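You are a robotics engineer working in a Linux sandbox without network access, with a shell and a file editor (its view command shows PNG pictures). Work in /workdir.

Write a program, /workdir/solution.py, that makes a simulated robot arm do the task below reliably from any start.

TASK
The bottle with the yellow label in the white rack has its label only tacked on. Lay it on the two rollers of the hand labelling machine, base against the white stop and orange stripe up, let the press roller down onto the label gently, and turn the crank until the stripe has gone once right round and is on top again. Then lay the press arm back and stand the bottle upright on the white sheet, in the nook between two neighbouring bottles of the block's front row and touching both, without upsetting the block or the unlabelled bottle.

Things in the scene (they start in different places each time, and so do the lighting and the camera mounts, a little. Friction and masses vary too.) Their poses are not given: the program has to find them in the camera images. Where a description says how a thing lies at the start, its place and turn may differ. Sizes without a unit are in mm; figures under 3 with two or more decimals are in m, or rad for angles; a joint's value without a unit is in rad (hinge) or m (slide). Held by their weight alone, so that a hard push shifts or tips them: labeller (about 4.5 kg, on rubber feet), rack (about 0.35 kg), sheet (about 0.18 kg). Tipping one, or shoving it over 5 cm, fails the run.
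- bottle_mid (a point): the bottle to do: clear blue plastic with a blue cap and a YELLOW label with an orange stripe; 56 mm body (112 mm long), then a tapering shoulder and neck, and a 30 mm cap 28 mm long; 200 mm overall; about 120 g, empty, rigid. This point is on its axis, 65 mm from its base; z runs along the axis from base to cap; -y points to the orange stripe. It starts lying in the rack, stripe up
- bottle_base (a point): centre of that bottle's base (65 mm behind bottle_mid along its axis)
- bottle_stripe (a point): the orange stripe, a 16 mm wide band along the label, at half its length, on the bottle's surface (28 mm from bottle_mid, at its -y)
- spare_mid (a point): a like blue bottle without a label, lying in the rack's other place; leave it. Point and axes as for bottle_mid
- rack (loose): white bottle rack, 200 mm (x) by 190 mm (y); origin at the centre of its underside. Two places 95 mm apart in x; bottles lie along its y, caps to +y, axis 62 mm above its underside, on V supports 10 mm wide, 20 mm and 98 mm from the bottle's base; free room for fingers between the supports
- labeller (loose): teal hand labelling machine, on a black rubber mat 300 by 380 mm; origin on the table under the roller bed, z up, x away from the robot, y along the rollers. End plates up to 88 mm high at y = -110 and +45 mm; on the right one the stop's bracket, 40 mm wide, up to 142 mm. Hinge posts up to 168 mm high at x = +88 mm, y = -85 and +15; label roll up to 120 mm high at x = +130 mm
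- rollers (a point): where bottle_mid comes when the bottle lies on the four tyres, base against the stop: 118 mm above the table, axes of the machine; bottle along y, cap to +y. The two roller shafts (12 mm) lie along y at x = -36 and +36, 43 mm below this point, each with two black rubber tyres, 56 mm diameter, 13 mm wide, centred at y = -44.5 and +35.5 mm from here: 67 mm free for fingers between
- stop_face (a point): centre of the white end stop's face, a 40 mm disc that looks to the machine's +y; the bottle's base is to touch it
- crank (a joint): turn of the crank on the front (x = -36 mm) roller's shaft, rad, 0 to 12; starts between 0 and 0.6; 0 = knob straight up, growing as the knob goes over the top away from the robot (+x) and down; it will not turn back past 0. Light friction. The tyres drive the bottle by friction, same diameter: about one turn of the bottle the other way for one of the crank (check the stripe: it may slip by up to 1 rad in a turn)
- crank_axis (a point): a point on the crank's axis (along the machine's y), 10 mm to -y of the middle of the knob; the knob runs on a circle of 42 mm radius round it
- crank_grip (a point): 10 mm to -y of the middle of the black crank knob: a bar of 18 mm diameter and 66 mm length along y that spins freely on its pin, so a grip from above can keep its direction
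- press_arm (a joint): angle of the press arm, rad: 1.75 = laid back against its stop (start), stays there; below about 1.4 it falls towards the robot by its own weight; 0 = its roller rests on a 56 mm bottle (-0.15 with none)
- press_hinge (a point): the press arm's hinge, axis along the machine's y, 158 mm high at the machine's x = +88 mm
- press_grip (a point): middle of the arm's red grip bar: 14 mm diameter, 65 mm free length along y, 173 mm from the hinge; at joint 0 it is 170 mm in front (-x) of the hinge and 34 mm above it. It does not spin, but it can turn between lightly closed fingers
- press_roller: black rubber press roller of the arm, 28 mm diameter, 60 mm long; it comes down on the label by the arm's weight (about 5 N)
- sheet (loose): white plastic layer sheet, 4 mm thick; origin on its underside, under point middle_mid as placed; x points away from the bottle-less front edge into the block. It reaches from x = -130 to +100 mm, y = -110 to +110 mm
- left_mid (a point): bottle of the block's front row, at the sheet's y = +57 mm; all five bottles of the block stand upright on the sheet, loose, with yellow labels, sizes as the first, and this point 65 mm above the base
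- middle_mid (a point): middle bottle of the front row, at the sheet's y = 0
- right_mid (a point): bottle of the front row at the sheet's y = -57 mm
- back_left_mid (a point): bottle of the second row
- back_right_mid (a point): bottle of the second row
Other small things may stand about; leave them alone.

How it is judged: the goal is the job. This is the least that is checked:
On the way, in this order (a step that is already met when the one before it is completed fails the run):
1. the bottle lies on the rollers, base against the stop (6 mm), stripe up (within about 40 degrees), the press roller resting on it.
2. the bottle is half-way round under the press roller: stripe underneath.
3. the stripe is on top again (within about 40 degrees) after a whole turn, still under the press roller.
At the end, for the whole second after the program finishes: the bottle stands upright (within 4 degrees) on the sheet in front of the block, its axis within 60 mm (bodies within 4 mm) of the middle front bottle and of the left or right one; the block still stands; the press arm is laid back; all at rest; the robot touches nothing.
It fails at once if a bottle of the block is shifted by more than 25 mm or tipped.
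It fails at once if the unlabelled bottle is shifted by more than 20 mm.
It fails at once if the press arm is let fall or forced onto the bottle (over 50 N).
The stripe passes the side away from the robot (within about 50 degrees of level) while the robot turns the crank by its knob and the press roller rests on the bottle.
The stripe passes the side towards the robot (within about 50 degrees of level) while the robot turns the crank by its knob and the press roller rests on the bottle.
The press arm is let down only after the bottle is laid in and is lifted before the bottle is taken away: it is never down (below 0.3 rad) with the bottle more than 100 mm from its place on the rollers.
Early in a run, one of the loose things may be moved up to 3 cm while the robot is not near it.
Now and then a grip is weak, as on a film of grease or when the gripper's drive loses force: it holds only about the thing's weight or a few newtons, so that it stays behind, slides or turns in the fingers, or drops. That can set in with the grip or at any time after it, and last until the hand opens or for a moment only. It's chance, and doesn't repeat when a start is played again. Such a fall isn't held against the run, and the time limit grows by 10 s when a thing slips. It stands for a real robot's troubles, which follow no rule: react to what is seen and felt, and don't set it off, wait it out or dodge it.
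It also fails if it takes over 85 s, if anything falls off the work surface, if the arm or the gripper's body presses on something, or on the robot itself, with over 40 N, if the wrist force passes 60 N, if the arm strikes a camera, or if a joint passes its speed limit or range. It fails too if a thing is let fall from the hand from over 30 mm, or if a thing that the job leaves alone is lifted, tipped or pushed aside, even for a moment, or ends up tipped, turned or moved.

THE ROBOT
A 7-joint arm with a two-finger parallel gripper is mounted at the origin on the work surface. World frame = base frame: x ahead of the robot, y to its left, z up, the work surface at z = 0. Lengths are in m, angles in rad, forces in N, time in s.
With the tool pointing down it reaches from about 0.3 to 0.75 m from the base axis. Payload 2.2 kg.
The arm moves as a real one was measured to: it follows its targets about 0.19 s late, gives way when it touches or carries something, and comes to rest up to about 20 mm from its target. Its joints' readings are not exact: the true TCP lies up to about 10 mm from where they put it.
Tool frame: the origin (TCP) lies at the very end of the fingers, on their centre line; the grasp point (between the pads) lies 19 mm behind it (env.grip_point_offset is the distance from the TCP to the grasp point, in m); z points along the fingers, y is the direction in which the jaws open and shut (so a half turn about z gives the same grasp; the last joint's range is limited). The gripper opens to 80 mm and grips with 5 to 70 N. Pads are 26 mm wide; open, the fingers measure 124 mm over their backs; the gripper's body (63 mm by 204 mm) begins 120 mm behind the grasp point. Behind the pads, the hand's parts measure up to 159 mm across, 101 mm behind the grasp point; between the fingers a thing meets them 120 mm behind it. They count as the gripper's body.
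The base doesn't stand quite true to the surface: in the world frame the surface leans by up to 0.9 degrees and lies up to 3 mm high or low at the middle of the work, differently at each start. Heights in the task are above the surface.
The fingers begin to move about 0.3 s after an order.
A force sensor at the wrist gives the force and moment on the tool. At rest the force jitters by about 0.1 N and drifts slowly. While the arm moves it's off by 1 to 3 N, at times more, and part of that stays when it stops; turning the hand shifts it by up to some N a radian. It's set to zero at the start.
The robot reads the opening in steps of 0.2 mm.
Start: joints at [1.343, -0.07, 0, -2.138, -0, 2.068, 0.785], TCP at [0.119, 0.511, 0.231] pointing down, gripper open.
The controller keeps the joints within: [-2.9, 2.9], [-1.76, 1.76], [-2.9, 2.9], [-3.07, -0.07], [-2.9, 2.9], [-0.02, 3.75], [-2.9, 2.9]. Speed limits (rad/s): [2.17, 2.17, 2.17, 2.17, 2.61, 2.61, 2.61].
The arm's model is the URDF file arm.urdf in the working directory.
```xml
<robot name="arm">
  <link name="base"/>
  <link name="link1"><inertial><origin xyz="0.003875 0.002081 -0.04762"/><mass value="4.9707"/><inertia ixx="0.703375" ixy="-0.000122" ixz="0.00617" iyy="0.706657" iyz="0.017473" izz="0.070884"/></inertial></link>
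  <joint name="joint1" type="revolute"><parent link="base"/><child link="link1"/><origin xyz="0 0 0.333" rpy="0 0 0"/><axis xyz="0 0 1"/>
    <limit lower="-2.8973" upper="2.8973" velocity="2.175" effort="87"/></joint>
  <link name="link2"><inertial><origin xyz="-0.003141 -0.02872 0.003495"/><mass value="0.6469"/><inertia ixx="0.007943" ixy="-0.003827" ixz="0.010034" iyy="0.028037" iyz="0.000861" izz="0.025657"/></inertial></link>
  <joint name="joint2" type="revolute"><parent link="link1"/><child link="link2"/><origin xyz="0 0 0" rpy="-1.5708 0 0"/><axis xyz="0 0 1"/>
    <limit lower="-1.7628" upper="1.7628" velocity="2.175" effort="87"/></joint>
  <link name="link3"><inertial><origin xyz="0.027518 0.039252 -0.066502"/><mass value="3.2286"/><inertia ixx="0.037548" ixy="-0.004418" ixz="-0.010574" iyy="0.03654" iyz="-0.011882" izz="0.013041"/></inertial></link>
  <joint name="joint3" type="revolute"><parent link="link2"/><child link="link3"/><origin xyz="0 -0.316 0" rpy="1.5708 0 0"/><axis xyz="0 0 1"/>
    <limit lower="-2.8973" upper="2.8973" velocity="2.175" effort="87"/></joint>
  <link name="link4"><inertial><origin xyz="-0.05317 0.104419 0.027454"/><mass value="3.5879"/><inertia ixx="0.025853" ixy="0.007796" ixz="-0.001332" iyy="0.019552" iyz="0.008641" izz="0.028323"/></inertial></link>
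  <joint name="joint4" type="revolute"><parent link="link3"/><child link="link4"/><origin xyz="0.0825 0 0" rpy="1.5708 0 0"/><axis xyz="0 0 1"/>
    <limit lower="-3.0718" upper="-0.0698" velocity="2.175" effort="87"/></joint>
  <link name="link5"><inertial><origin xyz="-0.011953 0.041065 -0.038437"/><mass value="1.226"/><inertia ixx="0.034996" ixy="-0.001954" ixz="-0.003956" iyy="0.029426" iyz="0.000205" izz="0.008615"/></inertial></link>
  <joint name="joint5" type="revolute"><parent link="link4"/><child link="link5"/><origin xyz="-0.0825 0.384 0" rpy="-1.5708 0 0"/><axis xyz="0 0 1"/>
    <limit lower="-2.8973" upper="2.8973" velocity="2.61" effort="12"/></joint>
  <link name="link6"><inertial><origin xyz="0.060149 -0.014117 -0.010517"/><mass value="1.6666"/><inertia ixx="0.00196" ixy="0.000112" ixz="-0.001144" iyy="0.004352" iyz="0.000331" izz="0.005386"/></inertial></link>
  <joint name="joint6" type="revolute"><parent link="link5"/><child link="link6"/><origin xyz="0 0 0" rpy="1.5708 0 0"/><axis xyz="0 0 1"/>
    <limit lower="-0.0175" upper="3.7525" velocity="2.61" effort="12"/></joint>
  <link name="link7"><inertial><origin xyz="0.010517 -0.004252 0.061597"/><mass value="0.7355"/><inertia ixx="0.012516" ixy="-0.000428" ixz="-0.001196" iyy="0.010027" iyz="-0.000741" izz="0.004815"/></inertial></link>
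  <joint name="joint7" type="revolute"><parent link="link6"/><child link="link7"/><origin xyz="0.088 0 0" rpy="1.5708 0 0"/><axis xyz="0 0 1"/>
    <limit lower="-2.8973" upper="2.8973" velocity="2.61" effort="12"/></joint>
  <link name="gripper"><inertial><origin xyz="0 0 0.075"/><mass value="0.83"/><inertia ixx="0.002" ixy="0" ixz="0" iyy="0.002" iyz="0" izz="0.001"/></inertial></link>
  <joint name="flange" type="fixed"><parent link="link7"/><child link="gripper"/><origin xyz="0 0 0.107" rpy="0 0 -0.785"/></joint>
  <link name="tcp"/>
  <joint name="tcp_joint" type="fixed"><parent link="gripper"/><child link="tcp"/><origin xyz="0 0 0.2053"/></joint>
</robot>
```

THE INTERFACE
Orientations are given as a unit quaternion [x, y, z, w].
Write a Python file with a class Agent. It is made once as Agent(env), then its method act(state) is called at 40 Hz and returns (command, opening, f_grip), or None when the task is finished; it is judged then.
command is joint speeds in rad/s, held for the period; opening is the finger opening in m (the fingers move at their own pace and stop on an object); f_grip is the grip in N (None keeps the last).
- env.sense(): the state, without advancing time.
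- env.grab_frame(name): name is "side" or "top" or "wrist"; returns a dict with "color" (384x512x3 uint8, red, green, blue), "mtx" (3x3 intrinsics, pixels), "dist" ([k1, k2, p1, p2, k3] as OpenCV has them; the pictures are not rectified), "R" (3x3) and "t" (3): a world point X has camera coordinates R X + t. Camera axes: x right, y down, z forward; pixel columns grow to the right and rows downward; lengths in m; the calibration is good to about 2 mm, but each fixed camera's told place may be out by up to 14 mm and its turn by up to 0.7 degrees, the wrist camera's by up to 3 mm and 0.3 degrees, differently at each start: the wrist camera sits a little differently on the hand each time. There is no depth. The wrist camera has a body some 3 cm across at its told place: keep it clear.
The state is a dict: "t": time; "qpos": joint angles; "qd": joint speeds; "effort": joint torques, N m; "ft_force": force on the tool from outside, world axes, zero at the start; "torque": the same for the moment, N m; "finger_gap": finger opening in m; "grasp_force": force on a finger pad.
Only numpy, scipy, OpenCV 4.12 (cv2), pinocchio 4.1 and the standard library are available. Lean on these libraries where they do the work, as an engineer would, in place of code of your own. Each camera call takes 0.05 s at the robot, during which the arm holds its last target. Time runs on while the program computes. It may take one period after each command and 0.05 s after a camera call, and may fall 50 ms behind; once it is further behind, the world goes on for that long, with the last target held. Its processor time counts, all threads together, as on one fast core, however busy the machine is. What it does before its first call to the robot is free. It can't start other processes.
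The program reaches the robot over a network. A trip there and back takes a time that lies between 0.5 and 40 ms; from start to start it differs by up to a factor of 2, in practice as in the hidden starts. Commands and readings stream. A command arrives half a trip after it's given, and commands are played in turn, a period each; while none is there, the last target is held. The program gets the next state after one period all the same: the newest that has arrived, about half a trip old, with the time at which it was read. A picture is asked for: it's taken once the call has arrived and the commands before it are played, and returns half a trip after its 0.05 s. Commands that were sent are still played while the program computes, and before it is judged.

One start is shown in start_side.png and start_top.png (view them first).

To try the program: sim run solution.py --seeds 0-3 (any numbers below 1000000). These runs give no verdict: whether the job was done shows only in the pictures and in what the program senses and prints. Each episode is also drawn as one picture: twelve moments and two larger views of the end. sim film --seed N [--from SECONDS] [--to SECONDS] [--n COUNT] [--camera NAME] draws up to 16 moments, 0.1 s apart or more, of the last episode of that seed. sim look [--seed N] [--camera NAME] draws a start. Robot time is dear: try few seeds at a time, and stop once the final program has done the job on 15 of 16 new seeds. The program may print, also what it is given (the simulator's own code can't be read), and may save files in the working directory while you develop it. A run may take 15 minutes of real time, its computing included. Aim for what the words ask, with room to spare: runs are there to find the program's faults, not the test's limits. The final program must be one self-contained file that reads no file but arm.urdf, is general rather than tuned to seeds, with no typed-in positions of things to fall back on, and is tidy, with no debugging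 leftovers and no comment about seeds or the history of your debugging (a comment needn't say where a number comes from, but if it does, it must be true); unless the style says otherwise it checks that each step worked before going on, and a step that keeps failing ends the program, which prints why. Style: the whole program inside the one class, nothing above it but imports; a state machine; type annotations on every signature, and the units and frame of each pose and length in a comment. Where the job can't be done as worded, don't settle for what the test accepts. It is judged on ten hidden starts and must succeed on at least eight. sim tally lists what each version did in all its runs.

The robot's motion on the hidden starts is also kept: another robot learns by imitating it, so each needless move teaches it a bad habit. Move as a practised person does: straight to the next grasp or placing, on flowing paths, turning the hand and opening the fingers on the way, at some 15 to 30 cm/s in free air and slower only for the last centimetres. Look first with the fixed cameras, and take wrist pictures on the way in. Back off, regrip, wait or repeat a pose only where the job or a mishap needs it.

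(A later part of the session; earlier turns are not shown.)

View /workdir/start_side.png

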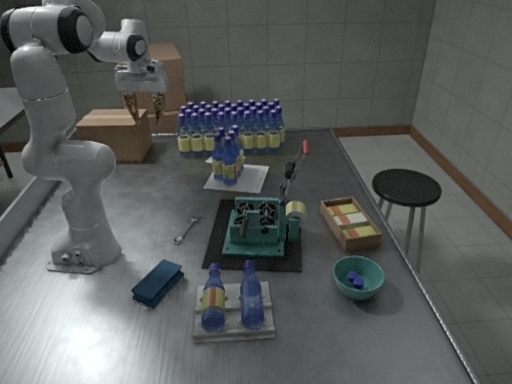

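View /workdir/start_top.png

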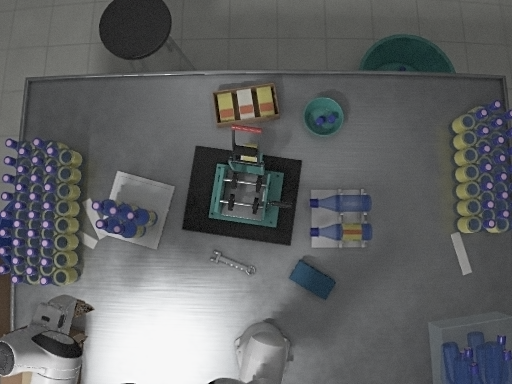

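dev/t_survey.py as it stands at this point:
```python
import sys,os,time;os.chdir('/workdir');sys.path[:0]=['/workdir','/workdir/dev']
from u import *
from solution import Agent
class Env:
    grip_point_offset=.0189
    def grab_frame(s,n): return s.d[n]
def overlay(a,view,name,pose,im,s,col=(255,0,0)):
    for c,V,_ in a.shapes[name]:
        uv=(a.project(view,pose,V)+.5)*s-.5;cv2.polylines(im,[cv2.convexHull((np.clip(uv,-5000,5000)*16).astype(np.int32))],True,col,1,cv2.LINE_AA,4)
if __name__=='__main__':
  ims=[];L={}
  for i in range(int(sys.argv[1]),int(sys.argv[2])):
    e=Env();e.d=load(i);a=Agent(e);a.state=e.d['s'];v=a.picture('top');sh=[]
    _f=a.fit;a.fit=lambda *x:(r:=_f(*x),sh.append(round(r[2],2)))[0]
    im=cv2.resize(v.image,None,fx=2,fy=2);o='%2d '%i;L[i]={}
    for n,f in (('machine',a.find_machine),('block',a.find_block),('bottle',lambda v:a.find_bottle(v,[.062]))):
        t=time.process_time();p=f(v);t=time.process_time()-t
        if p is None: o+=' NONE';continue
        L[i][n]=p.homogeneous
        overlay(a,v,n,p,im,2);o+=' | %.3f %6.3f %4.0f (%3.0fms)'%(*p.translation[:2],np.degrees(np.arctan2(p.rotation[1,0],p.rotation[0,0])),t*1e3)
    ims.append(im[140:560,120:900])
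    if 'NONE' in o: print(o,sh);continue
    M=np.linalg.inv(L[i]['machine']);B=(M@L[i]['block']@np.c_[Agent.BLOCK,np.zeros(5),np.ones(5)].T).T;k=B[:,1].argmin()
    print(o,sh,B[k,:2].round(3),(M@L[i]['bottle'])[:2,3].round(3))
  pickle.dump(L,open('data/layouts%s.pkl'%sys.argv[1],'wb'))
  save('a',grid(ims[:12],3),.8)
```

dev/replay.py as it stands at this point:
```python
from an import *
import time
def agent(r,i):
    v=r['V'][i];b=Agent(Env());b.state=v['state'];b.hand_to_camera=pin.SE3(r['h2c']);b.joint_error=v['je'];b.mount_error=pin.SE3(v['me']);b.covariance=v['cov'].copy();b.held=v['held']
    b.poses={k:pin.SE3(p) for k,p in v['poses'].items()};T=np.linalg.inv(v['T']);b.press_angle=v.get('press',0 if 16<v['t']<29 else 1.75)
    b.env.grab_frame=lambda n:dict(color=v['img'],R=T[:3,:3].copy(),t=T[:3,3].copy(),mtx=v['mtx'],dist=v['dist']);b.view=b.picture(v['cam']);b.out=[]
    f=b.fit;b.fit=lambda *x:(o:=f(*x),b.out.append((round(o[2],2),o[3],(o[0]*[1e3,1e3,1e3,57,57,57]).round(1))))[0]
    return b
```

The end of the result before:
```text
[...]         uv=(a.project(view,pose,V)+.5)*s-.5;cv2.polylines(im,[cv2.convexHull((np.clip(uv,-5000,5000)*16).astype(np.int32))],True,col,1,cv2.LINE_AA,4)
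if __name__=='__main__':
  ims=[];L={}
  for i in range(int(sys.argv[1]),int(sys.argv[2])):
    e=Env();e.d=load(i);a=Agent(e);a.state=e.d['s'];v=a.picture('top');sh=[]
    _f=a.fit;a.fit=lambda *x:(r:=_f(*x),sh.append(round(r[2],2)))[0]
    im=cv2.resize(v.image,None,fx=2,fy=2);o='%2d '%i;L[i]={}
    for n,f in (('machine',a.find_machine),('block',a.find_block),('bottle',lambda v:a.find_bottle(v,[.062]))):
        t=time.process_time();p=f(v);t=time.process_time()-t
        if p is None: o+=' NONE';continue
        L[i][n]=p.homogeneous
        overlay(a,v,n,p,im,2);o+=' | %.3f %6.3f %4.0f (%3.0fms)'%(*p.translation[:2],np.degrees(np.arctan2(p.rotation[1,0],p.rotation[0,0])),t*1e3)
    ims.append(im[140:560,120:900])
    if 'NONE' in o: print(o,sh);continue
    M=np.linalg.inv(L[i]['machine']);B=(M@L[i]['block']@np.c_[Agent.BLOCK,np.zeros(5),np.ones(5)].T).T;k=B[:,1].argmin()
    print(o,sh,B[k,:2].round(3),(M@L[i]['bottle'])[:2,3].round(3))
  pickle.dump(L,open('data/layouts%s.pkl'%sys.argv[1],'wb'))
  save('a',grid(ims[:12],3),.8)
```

```bash
cd /workdir && cp data/layouts0.pkl data/layouts_keep.pkl && python3 dev/t_survey.py 0 24 | cut -c1-150; cd dev; python3 -c "
from replay import *
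for s,idx in ((6,(15,16,17,33,34,35,36)),(9,(22,44)),(3,(5,13,14))):
  r=R(s)
  for i in idx:
    b=agent(r,i)
    if not b.held: continue
    p=b.pivot();t=time.process_time();b.look(['bottle']);print(s,i,round(p,2),round(b.pivot(),2),b.seen['bottle'],[o[:2] for o in b.out],round(time.process_time()-t,3))
for s in (1,2,3,4,5,6,9):
  r=R(s);b=agent(r,len(r['V'])-1);v=b.wrist_view(b.view);own=b.find_cap(v,b.poses['block'].actInv(b.poses['bottle'].translation)[:2],.025);caps=[b.find_cap(v,c,.015) for c in b.caps]
  print(s,[None if c is None else ((c-k)*1e3).round(1) for c,k in zip(caps,b.caps)],(np.linalg.norm(np.array(caps[:2])-own,axis=1)*1e3).round(1),[o[:2] for o in b.out[:3]])
"; cd ..; awk 'length>120{print FNR": "length}' solution.py; python3 -m pyflakes solution.py 2>&1 | head
```

```bash
cd /workdir && sed -n 325,620p solution.py
```

```text
 0  | 0.515  0.011   -9 ( 46ms) | 0.473  0.431  148 ( 50ms) | 0.460 -0.445   10 ( 15ms) [0.9, 1.0, 0.79] [-0.129  0.356] [ 0.017 -0.459]
 1  | 0.488  0.109    3 ( 44ms) | 0.457  0.480  165 ( 50ms) | 0.542 -0.310   -9 ( 13ms) [0.89, 1.0, 0.77] [-0.029  0.318] [ 0.031 -0.422]
 2  | 0.556  0.038   -7 ( 43ms) | 0.483  0.424  150 ( 23ms) | 0.459 -0.444  -28 ( 14ms) [0.89, 0.9, 0.81] [-0.144  0.322] [-0.037 -0.49 ]
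 3  | 0.557  0.008    1 ( 59ms) | 0.526  0.364  158 ( 51ms) | 0.509 -0.378   -4 ( 14ms) [0.91, 1.0, 0.79] [-0.043  0.304] [-0.058 -0.385]
 4  | 0.535  0.082   -8 ( 44ms) | 0.389  0.461  144 ( 31ms) | 0.375 -0.279  -16 ( 16ms) [0.91, 1.0, 0.84] [-0.223  0.305] [-0.111 -0.379]
 5  | 0.522  0.047   -4 ( 44ms) | 0.536  0.393  158 ( 50ms) | 0.464 -0.335  -23 ( 14ms) [0.9, 1.0, 0.79] [-0.03   0.292] [-0.03  -0.385]
 6  | 0.485  0.087   -2 ( 42ms) | 0.427  0.431  163 ( 34ms) | 0.484 -0.300   13 ( 13ms) [0.89, 1.0, 0.85] [-0.084  0.287] [ 0.012 -0.387]
 7  | 0.555  0.094   -4 ( 57ms) | 0.416  0.465  157 ( 50ms) | 0.507 -0.438  -16 ( 16ms) [0.91, 1.0, 0.71] [-0.184  0.305] [-0.007 -0.534]
 8  | 0.496  0.046   -5 ( 43ms) | 0.491  0.442  144 ( 45ms) | 0.588 -0.396  -12 ( 14ms) [0.91, 1.0, 0.8] [-0.069  0.346] [ 0.129 -0.433]
 9  | 0.563  0.041    4 ( 44ms) | 0.525  0.415  148 ( 49ms) | 0.607 -0.351    2 ( 14ms) [0.89, 1.0, 0.79] [-0.043  0.331] [ 0.013 -0.394]
10  | 0.532  0.018   -6 ( 43ms) | 0.490  0.388  144 ( 48ms) | 0.519 -0.403   21 ( 13ms) [0.88, 1.0, 0.84] [-0.111  0.314] [ 0.033 -0.42 ]
11  | 0.509  0.026   -8 ( 40ms) | 0.497  0.367  161 ( 31ms) | 0.406 -0.385    8 ( 15ms) [0.89, 1.0, 0.79] [-0.07  0.28] [-0.046 -0.421]
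12  | 0.518  0.078   -6 ( 46ms) | 0.512  0.412  147 ( 54ms) | 0.564 -0.332    8 ( 16ms) [0.9, 1.0, 0.82] [-0.066  0.281] [ 0.086 -0.404]
13  | 0.563  0.072   -4 ( 48ms) | 0.498  0.432  161 ( 26ms) | 0.441 -0.293   -3 ( 16ms) [0.9, 1.0, 0.87] [-0.106  0.3  ] [-0.094 -0.372]
14  | 0.550 -0.051    7 ( 48ms) | 0.447  0.298  166 ( 46ms) | 0.501 -0.449   10 ( 14ms) [0.93, 1.0, 0.81] [-0.083  0.305] [-0.095 -0.39 ]
15  | 0.531  0.075   -8 ( 58ms) | 0.509  0.429  154 ( 43ms) | 0.575 -0.321   -0 ( 13ms) [0.91, 1.0, 0.8] [-0.086  0.294] [ 0.096 -0.386]
16  | 0.546  0.052   -3 ( 41ms) | 0.492  0.422  150 ( 48ms) | 0.538 -0.455    0 ( 13ms) [0.9, 1.0, 0.81] [-0.097  0.316] [ 0.016 -0.507]
17  | 0.511  0.021   -2 ( 59ms) | 0.474  0.418  140 ( 44ms) | 0.548 -0.369    3 ( 14ms) [0.87, 1.0, 0.77] [-0.088  0.349] [ 0.053 -0.389]
18  | 0.508  0.104   -7 ( 60ms) | 0.396  0.454  156 ( 36ms) | 0.533 -0.335   -6 ( 17ms) [0.92, 1.0, 0.79] [-0.172  0.278] [ 0.081 -0.432]
19  | 0.538  0.081   -7 ( 60ms) | 0.423  0.442  158 ( 43ms) | 0.480 -0.319   -3 ( 13ms) [0.89, 1.0, 0.82] [-0.174  0.289] [-0.008 -0.404]
20  | 0.471 -0.003    1 ( 41ms) | 0.447  0.378  149 ( 44ms) | 0.425 -0.506   13 ( 13ms) [0.89, 1.0, 0.74] [-0.049  0.333] [-0.052 -0.503]
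21  | 0.551  0.051   -7 ( 58ms) | 0.558  0.389  165 ( 51ms) | 0.593 -0.351  -14 ( 14ms) [0.95, 1.0, 0.86] [-0.043  0.279] [ 0.092 -0.394]
22  | 0.500  0.026    2 ( 59ms) | 0.493  0.402  150 ( 49ms) | 0.434 -0.366    7 ( 13ms) [0.93, 1.0, 0.82] [-0.023  0.328] [-0.082 -0.388]
23  | 0.497  0.106   -7 ( 58ms) | 0.461  0.466  156 ( 43ms) | 0.476 -0.279   -3 ( 15ms) [0.89, 1.0, 0.86] [-0.098  0.298] [ 0.028 -0.384]
6 15 -0.78 -0.85 1 [(0.38, 31), (0.64, 48)] 0.068
6 16 -0.85 -1.16 1 [(0.36, 27), (0.57, 28)] 0.065
6 17 -0.85 -0.94 1 [(0.35, 26), (0.51, 33)] 0.066
6 33 -0.77 -0.78 1 [(0.47, 27)] 0.006
6 34 -0.77 -0.83 1 [(0.35, 29), (0.51, 40)] 0.066
6 35 -0.83 -1.75 1 [(0.21, 17), (0.6, 89)] 0.063
6 36 -1.75 -1.91 1 [(0.21, 33), (0.62, 103)] 0.059
9 22 -0.79 -0.8 1 [(0.45, 34)] 0.006
9 44 -0.79 -0.79 1 [(0.42, 31)] 0.006
3 5 -0.0 0.04 1 [(0.85, 239), (0.82, 229)] 0.071
3 13 0.01 0.01 1 [(0.83, 227)] 0.007
3 14 0.01 0.12 1 [(0.57, 158), (0.87, 238)] 0.07
1 [array([0.1, 0.1]), array([-0.1,  0.1]), array([-0.2,  0. ]), array([0.1, 0.3]), array([0. , 0.1])] [56.7 56.8] [(1.0, 20), (0.83, 15), (1.0, 17)]
2 [array([-0.2,  0.4]), array([-0.3,  0.3]), array([-0.3,  0.2]), array([-0.2,  0.4]), array([-0.3,  0.2])] [56.4 56.7] [(1.0, 20), (1.0, 18), (1.0, 17)]
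3 [array([0. , 0.2]), array([-0.1,  0.1]), array([-0.1,  0.1]), array([-0.2,  0.3]), array([-0.2,  0.1])] [56.6 56.5] [(1.0, 20), (1.0, 18), (1.0, 17)]
4 [array([-0.1,  0.1]), array([-0.1, -0.1]), array([-0.1, -0.1]), array([-0.2,  0.1]), array([-0.2,  0.1])] [56.6 56.8] [(1.0, 20), (1.0, 18), (1.0, 16)]
5 [array([-0. ,  0.3]), array([-0. ,  0.1]), array([-0. , -0.2]), array([-0.2,  0.1]), array([-0.1, -0.1])] [56.4 56.3] [(1.0, 20), (1.0, 18), (1.0, 17)]
6 [array([-0.3,  0.3]), array([-0.4,  0.2]), array([-0.4,  0.2]), array([-0.4,  0.3]), array([-0.3,  0.2])] [56.5 57.2] [(1.0, 21), (1.0, 19), (1.0, 17)]
91: 121
249: 123
517: 121
539: 123
577: 121
758: 122
767: 121
1168: 121
1177: 126
1240: 121
1326: 126
1376: 123
Traceback (most recent call last):
  File "<string>", line 11, in <module>
    print(s,[None if c is None else ((c-k)*1e3).round(1) for c,k in zip(caps,b.caps)],(np.linalg.norm(np.array(caps[:2])-own,axis=1)*1e3).round(1),[o[:2] for o in b.out[:3]])
                                                                                                      ~~~~~~~~~~~~~~~~~~^~~~
TypeError: unsupported operand type(s) for -: 'float' and 'NoneType'
```

```text

    def stand(self) -> State:
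        """Slides the upright bottle into the nook until the soft arm leans on both neighbours.
        Its base leads a little, so that no gap opens when it rights itself."""
        def stood(x: float, z: float) -> pin.SE3:
            """The bottle (world) this far (m, block frame) from its place."""
            return self.upright(self.nook() + [x, 0], z, -0.015)

        watch = {"carry": True, "look": ["bottle", "block"]}
        if self.in_world("bottle").rotation[2, 1] < 0.9:
            yield from self.carry_upright(lambda: stood(-0.035, 0.03))
            self.confirm("block")
            yield from self.move(lambda: [stood(-0.026, 0.005), stood(-0.01, 0.003)], 0.06, at=[0.5, 1.0], **watch)
        else:
            start = self.goal * self.gripped()
            yield from self.move(lambda: [self.raised(start, 0.008), stood(-0.012, 0.006), stood(-0.005, 0.003)],
                                 0.06, at=[0.5, 1.0], **watch)
        yield from self.move(lambda: [stood(0.005, 0.003), stood(0.005, 0.003), stood(0.004, -0.001)],
                             self.CREEP, carry=True)
        yield from self.leave_bottle(0.044, "block", [0.004, 0.004, 0.001, 0.003, 0.003, 0.1])
        return "check"

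    def check(self) -> State:
        """Withdraws, and measures the gaps to the two neighbours from the caps."""
        yield from self.back_out(0.065)
        yield from self.wait(0.45)
        self.confirm("block")
        view, block = self.wrist_view(self.view), self.poses["block"]
        own = self.find_cap(view, block.actInv(self.poses["bottle"].translation)[:2], 0.025)
        caps = [self.find_cap(view, cap, 0.015) for cap in self.caps]
        if own is None:
            raise self.Mishap("the bottle does not stand where it was put")
        if any(cap is None for cap in caps[:3]):
            raise self.Mishap("a bottle of the block's front row is not seen standing")
        self.caps[:3] = caps[:3]
        self.shapes = self.build_shapes()
        self.assume("bottle", self.upright(own), [0.001, 0.001, 0.001, 0.002, 0.002, 0.3], "block")
        gaps = np.linalg.norm(self.caps[self.neighbours()] - own, axis=1) - 2 * self.RADIUS
        self.report(f"gaps to the neighbours: {gaps[0] * 1000:.1f} and {gaps[1] * 1000:.1f} mm")
        if gaps.max() > 0.0025:
            raise self.Mishap("the bottle does not touch both neighbours")
        return "done"

    # ------------------------------------------------------------------ states after a mishap

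    def align(self) -> State:
        """Turns the stripe up before the press comes down, for a bottle that has rolled."""
        yield from self.turn_stripe_up(0.0)
        self.assume("bottle", self.level(self.poses["bottle"]), [0.001, 0.004, 0.001, 0.005, 0.2, 0.005], "machine")
        return "lower_press"

    def find_press(self) -> State:
        """Sees which way the press arm has fallen, and goes on from there."""
        def above() -> list[pin.SE3]:
            return [self.poses["machine"] * self.slant(self.HINGE + [-0.06, 0, 0.21], self.ROLL)]

        self.opening = 0.05
        for step in (self.back_out(0.05), self.move(above, self.FAST)):
            yield from step
            yield from self.wait(0.4)
            self.look(["machine"])
            if self.press_is_at(0.0):
                self.press_angle = 0.0
                return "raise_press" if self.labelled else "crank"
            if self.press_is_at(self.PRESS_BACK):
                self.press_angle = self.PRESS_BACK
                return "fetch" if self.labelled else "lower_press"
        raise self.Mishap("the press arm is neither on the bottle nor laid back")

    def recover(self) -> State:
        """Puts the bottle down if it is still in the hand, then finds it again with the wrist camera."""
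        last = self.in_world("bottle")    # m, world
        if self.held:
            yield from self.wait(0.45)
        if self.held and self.state["finger_gap"] > self.CAP_WIDTH / 2:
            if not self.near_origin():
                return "set_down" if self.state["finger_gap"] < 0.04 else "load"
            self.yielding = True
            yield from self.move(lambda: [self.origin], self.SLOW)
            yield from self.release(self.state["finger_gap"] + 0.02)
        self.held, self.poses["bottle"] = False, last

        self.opening = max(self.opening, 0.044)
        if self.goal.translation[2] < 0.25:
            behind = self.goal * self.shift(z=-0.06)
            above = self.raised(behind, max(0.02, 0.2 - behind.translation[2]))
            yield from self.move(lambda: [behind, above], self.BRISK)
        self.opening = 0.08
        yield from self.wait(0.3)
        for _ in range(15):
            yield from self.wait(0.3)
            self.look(["machine", "block"])
            view = self.wrist_view(self.view)
            place = self.find_standing(view, last)
            if place is not None:
                self.assume("bottle", self.upright(place), [0.003, 0.003, 0.001, 0.002, 0.002, 0.3], "block")
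                return "regrip"
            pose = self.find_fallen(view, [self.RADIUS, self.RACK_HEIGHT, 0.09, self.ROLLERS[2]], 0.25)
            if pose is None:
                raise self.Mishap("the bottle is not in the wrist picture")
            at_rest = np.linalg.norm(pose.translation - last.translation) < 0.003
            self.poses["bottle"] = last = pose
            if at_rest:
                stripe = self.stripe_angle(view)
                rolled = self.level(pose) * self.turn("y", np.pi if stripe is None else stripe)
                self.assume("bottle", rolled, [0.004, 0.004, 0.006, 0.05, 0.05, 0.05])
                return "fetch" if self.labelled and self.from_stop() is not None else "pick"
        raise self.Mishap("the bottle does not come to rest")

    def scan_table(self) -> State:
        """Finds the lost bottle with the top camera, if need be with the arm drawn back, and goes over it."""
        def find() -> pin.SE3 | None:
            """World frame."""
            view = self.picture("top")
            place = self.find_standing(view, self.poses["bottle"])
            return self.find_fallen(view, [0.05]) if place is None else self.upright(place)

        def go_over(point: np.ndarray, radius: float) -> Agent.Motion:
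            """Holds the hand high, at this radius (m) in the direction of the point (m, world)."""
            bearing = np.arctan2(point[1], point[0])
            end = self.turn("z", bearing) * self.slant([radius, -0.03, self.OVER_ALL], 0.0)
            yield from self.travel(lambda: end, self.OVER_ALL, 0.0)

        pose = find()
        if pose is None:
            yield from go_over(self.goal.translation, 0.3)
            yield from self.wait(0.5)
            pose = find()
        if pose is None:
            raise self.Mishap("the bottle is not in the top picture")
        self.poses["bottle"] = pose
        yield from go_over(pose.translation, min(0.66, np.linalg.norm(pose.translation[:2])))
        return "recover"

    def set_down(self) -> State:
        """Stands a bottle that has swung in the fingers on the free part of the sheet."""
        def stood(z: float) -> pin.SE3:
            """The bottle (world) this high (m) above its place."""
            return self.upright(self.nook() + [-0.045, 0], z)

        self.least_gap, self.grip_pivot = self.CAP_WIDTH / 2, None
        self.look(["bottle"])
        yield from self.carry_upright(lambda: stood(0.04))
        yield from self.move(lambda: [stood(0.012)], self.SLOW, carry=True, look=["bottle", "block"], at=[1.0])
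        yield from self.touch_down(lambda share: stood(0.012 - 0.025 * share) * self.gripped().inverse(), 2.0)
        yield from self.leave_bottle(0.05, "block", [0.01, 0.01, 0.001, 0.003, 0.003, 0.1])
        return "recover"

    def regrip(self) -> State:
        """Takes the standing bottle by its cap."""
        def grasp() -> pin.SE3:
            """World frame."""
            place = self.poses["block"].actInv(self.poses["bottle"].translation)[:2]
            return self.upright(place) * self.slant([0, self.CAP_Y, 0], 0.0, self.CAP_LEAN)

        def route() -> list[pin.SE3]:
            behind = grasp() * self.shift(z=-0.045)
            room = 0.1 * np.linalg.norm(pin.log3(start.rotation.T @ behind.rotation))    # m, to turn in
            return [self.raised(start, room), self.raised(behind, room), behind]

        start = self.goal
        self.opening = 0.046
        yield from self.move(route, self.BRISK, look=["block", "bottle"], at=[1.0])
        yield from self.move(lambda: [grasp()], self.SLOW, look=["block", "bottle"], at=[0.4])
        yield from self.take_bottle(self.CAP_WIDTH, 65.0)
        return "stand" if self.labelled else "load"

    # ------------------------------------------------------------------ steps that states share

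    def take_bar(self) -> Motion:
        """Grips the press arm's bar lightly enough for it to turn between the pads."""
        def route() -> list[pin.SE3]:
            """World frame."""
            above = self.at_bar(self.press_angle) * self.shift(z=-0.05)
            lift = max(0.0, above.translation[2] + 0.015 - start.translation[2])
            return [self.raised(start, lift), above * self.shift(z=-0.06), above]

        start = self.goal
        self.opening = 0.05
        yield from self.move(route, self.FAST, look=["machine"], at=[0.6])
        yield from self.move(lambda: [self.at_bar(self.press_angle)], self.SLOW, look=["machine"], at=[0.3])
        if not self.press_is_at(self.press_angle):
            raise self.Mishap("the press arm's bar is not where it should be")
        yield from self.close(self.BAR_WIDTH, 12.0)
        self.yielding = True

    def take_knob(self) -> Motion:
        """Grips the crank's knob, having found it on the way in."""
        def route() -> list[pin.SE3]:
            """World frame."""
            above = self.at_knob(self.crank_angle) * self.shift(z=-0.05)
            reach = np.linalg.norm(above.translation - start.translation)
            return [self.raised(start, 0.2 * reach), self.raised(above * self.shift(z=-0.2 * reach), 0.3 * reach), above]

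        self.opening = 0.06
        yield from self.back_out(0.04)
        start = self.goal
        yield from self.move(route, self.FAST, look=["machine"], at=[0.45])
        if not self.press_is_at(self.press_angle, unless_hidden=True):
            raise self.Mishap("the press arm is not where it was left")
        if self.crank_doubt > 0.5:
            yield from self.wait(0.4)
        self.look(["machine"])
        self.crank_angle = self.find_knob()
        yield from self.move(lambda: [self.at_knob(self.crank_angle)], self.SLOW)
        self.crank_doubt = 2.4    # should it slip
        yield from self.close(self.KNOB_WIDTH, 25.0, meanwhile=self.resurvey)
        self.yielding = True

    def turn_stripe_up(self, expected: float) -> Motion:
        """Turns the crank until the pictures put the stripe on top. It is `expected` (rad) to take
        that much, and the turn goes on for as long as the stripe has not come into view."""
        yield from self.take_knob()
        lead = self.crank_angle    # rad, where the hand is being led
        limit = min(lead + 2 * np.pi + 2.2, self.CRANK_LIMIT - (2 * np.pi - expected))    # rad: keeps a turn for the label
        if self.crank_end is None:
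            self.crank_end, self.stripe_seen = lead + expected, False
        next_look, still = 0.0, 0
        while still < 12:
            to_go = self.crank_end - self.crank_angle    # rad
            if to_go < 1.3 and self.state["t"] >= next_look and (to_go > 0.45 or not self.stripe_seen):
                self.watch_stripe()
                next_look = self.state["t"] + 0.25
            most = self.PERIOD * self.CRANK_RATE * (1.0 if to_go > 1.3 else 0.7)    # rad
            step = np.clip(min(self.crank_end, limit) - lead, -most * (to_go < -0.2), most)
            lead, still = lead + step, (still + 1 if abs(step) < 1e-6 else 0)
            self.goal = self.at_knob(lead)
            yield from self.tick()
            x, _, z = self.poses["machine"].actInv(self.hand().translation) - self.CRANK_AXIS
            self.crank_angle = lead + self.wrap(np.arctan2(x, z) - lead)
        self.watch_stripe()
        if abs(self.crank_end - self.crank_angle) > 0.45:
            raise self.Mishap("the stripe is not on top")
        yield from self.release(0.06, 0.0)
        self.crank_end, self.crank_doubt = None, 0.3
        yield from self.back_out(0.045)

    def watch_stripe(self) -> None:
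        """Corrects the end of the turn. The wrist camera sees the label only while the knob is high."""
        if np.cos(self.crank_angle) > 0.55:
            view = self.wrist_view(self.picture("wrist"))
        else:
            view = self.picture("top")
        stripe = self.stripe_angle(view)
        if stripe is not None and (stripe > -0.4 or self.stripe_seen or self.press_angle == 0.0):
            self.crank_end, self.stripe_seen = self.crank_angle + stripe, True
        elif not self.stripe_seen:
            self.crank_end = max(self.crank_end, self.crank_angle + 1.1)

    def check_stripe(self) -> float | None:
        """Reports and returns the stripe's angle (rad) in the last wrist picture."""
        stripe = self.stripe_angle(self.wrist_view(self.view))
        self.report("stripe not in view" if stripe is None else f"stripe: {np.degrees(stripe):.0f} degrees from the top")
        return stripe

    def resurvey(self) -> None:
        """With the arm at the crank: calibrates the top camera on the machine and finds the block anew."""
        view = self.picture("top")
        machine = self.best_fit(self.shapes["machine"], [self.poses["machine"]], view, 0.045, 0.008)
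        if machine is not None:
            correction = self.poses["machine"] * machine.inverse()
            self.top_error = correction * self.top_error
            view = view._replace(camera=correction * view.camera)
        block = self.find_block(view)
        if block is None:
            block = self.poses["block"]
        self.assume("block", self.on_table(block), [0.012, 0.012, 0.001, 0.002, 0.002, 0.04], "machine")

    def carry_upright(self, end: Callable[[], pin.SE3]) -> Motion:
        """Lifts the bottle clear of the machine by its cap and swings it upright, to `end` (world)."""
        def route() -> list[pin.SE3]:
            half = np.r_[(start.translation[:2] + end().translation[:2]) / 2, 0.3]    # m, world
            return [self.raised(start, 0.1), pin.SE3(end().rotation, half), self.raised(end(), 0.07), end()]

        hand = self.goal
        yield from self.move(lambda: [self.raised(hand, 0.06)], self.BRISK, look=["bottle"], at=[0.0])
        start = self.goal * self.gripped()
        yield from self.move(route, self.FAST, carry=True, look=["bottle", "block"], at=[0.06, 0.35, 0.8, 1.0])

    def take_bottle(self, width: float, force: float) -> Motion:
        """Grips the bottle (width in m). From now on its pose is given in the hand frame."""
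        yield from self.close(width, force)
        pose = self.hand().inverse() * self.poses["bottle"]
        axis = pose.rotation[:, 1]
        centred = self.nudged(pose, np.r_[0, -pose.translation[1], 0, np.cross(axis, axis * [1, 0, 1])])
        self.held, self.rest, self.origin = True, self.poses["bottle"], self.goal
        self.assume("bottle", centred, [0.003, 0.001, 0.003, 0.015, 0.025, 0.015])
        self.grip_pivot = self.pivot()

    def leave_bottle(self, opening: float, support: str, spread: Sequence[float]) -> Motion:
        """Lets go (opening in m) of the bottle, which settles on its support within `spread` (m, rad)."""
        yield from self.release(opening)
        pose = self.in_world("bottle")
        self.held = False
        self.assume("bottle", pose, spread, support)
```

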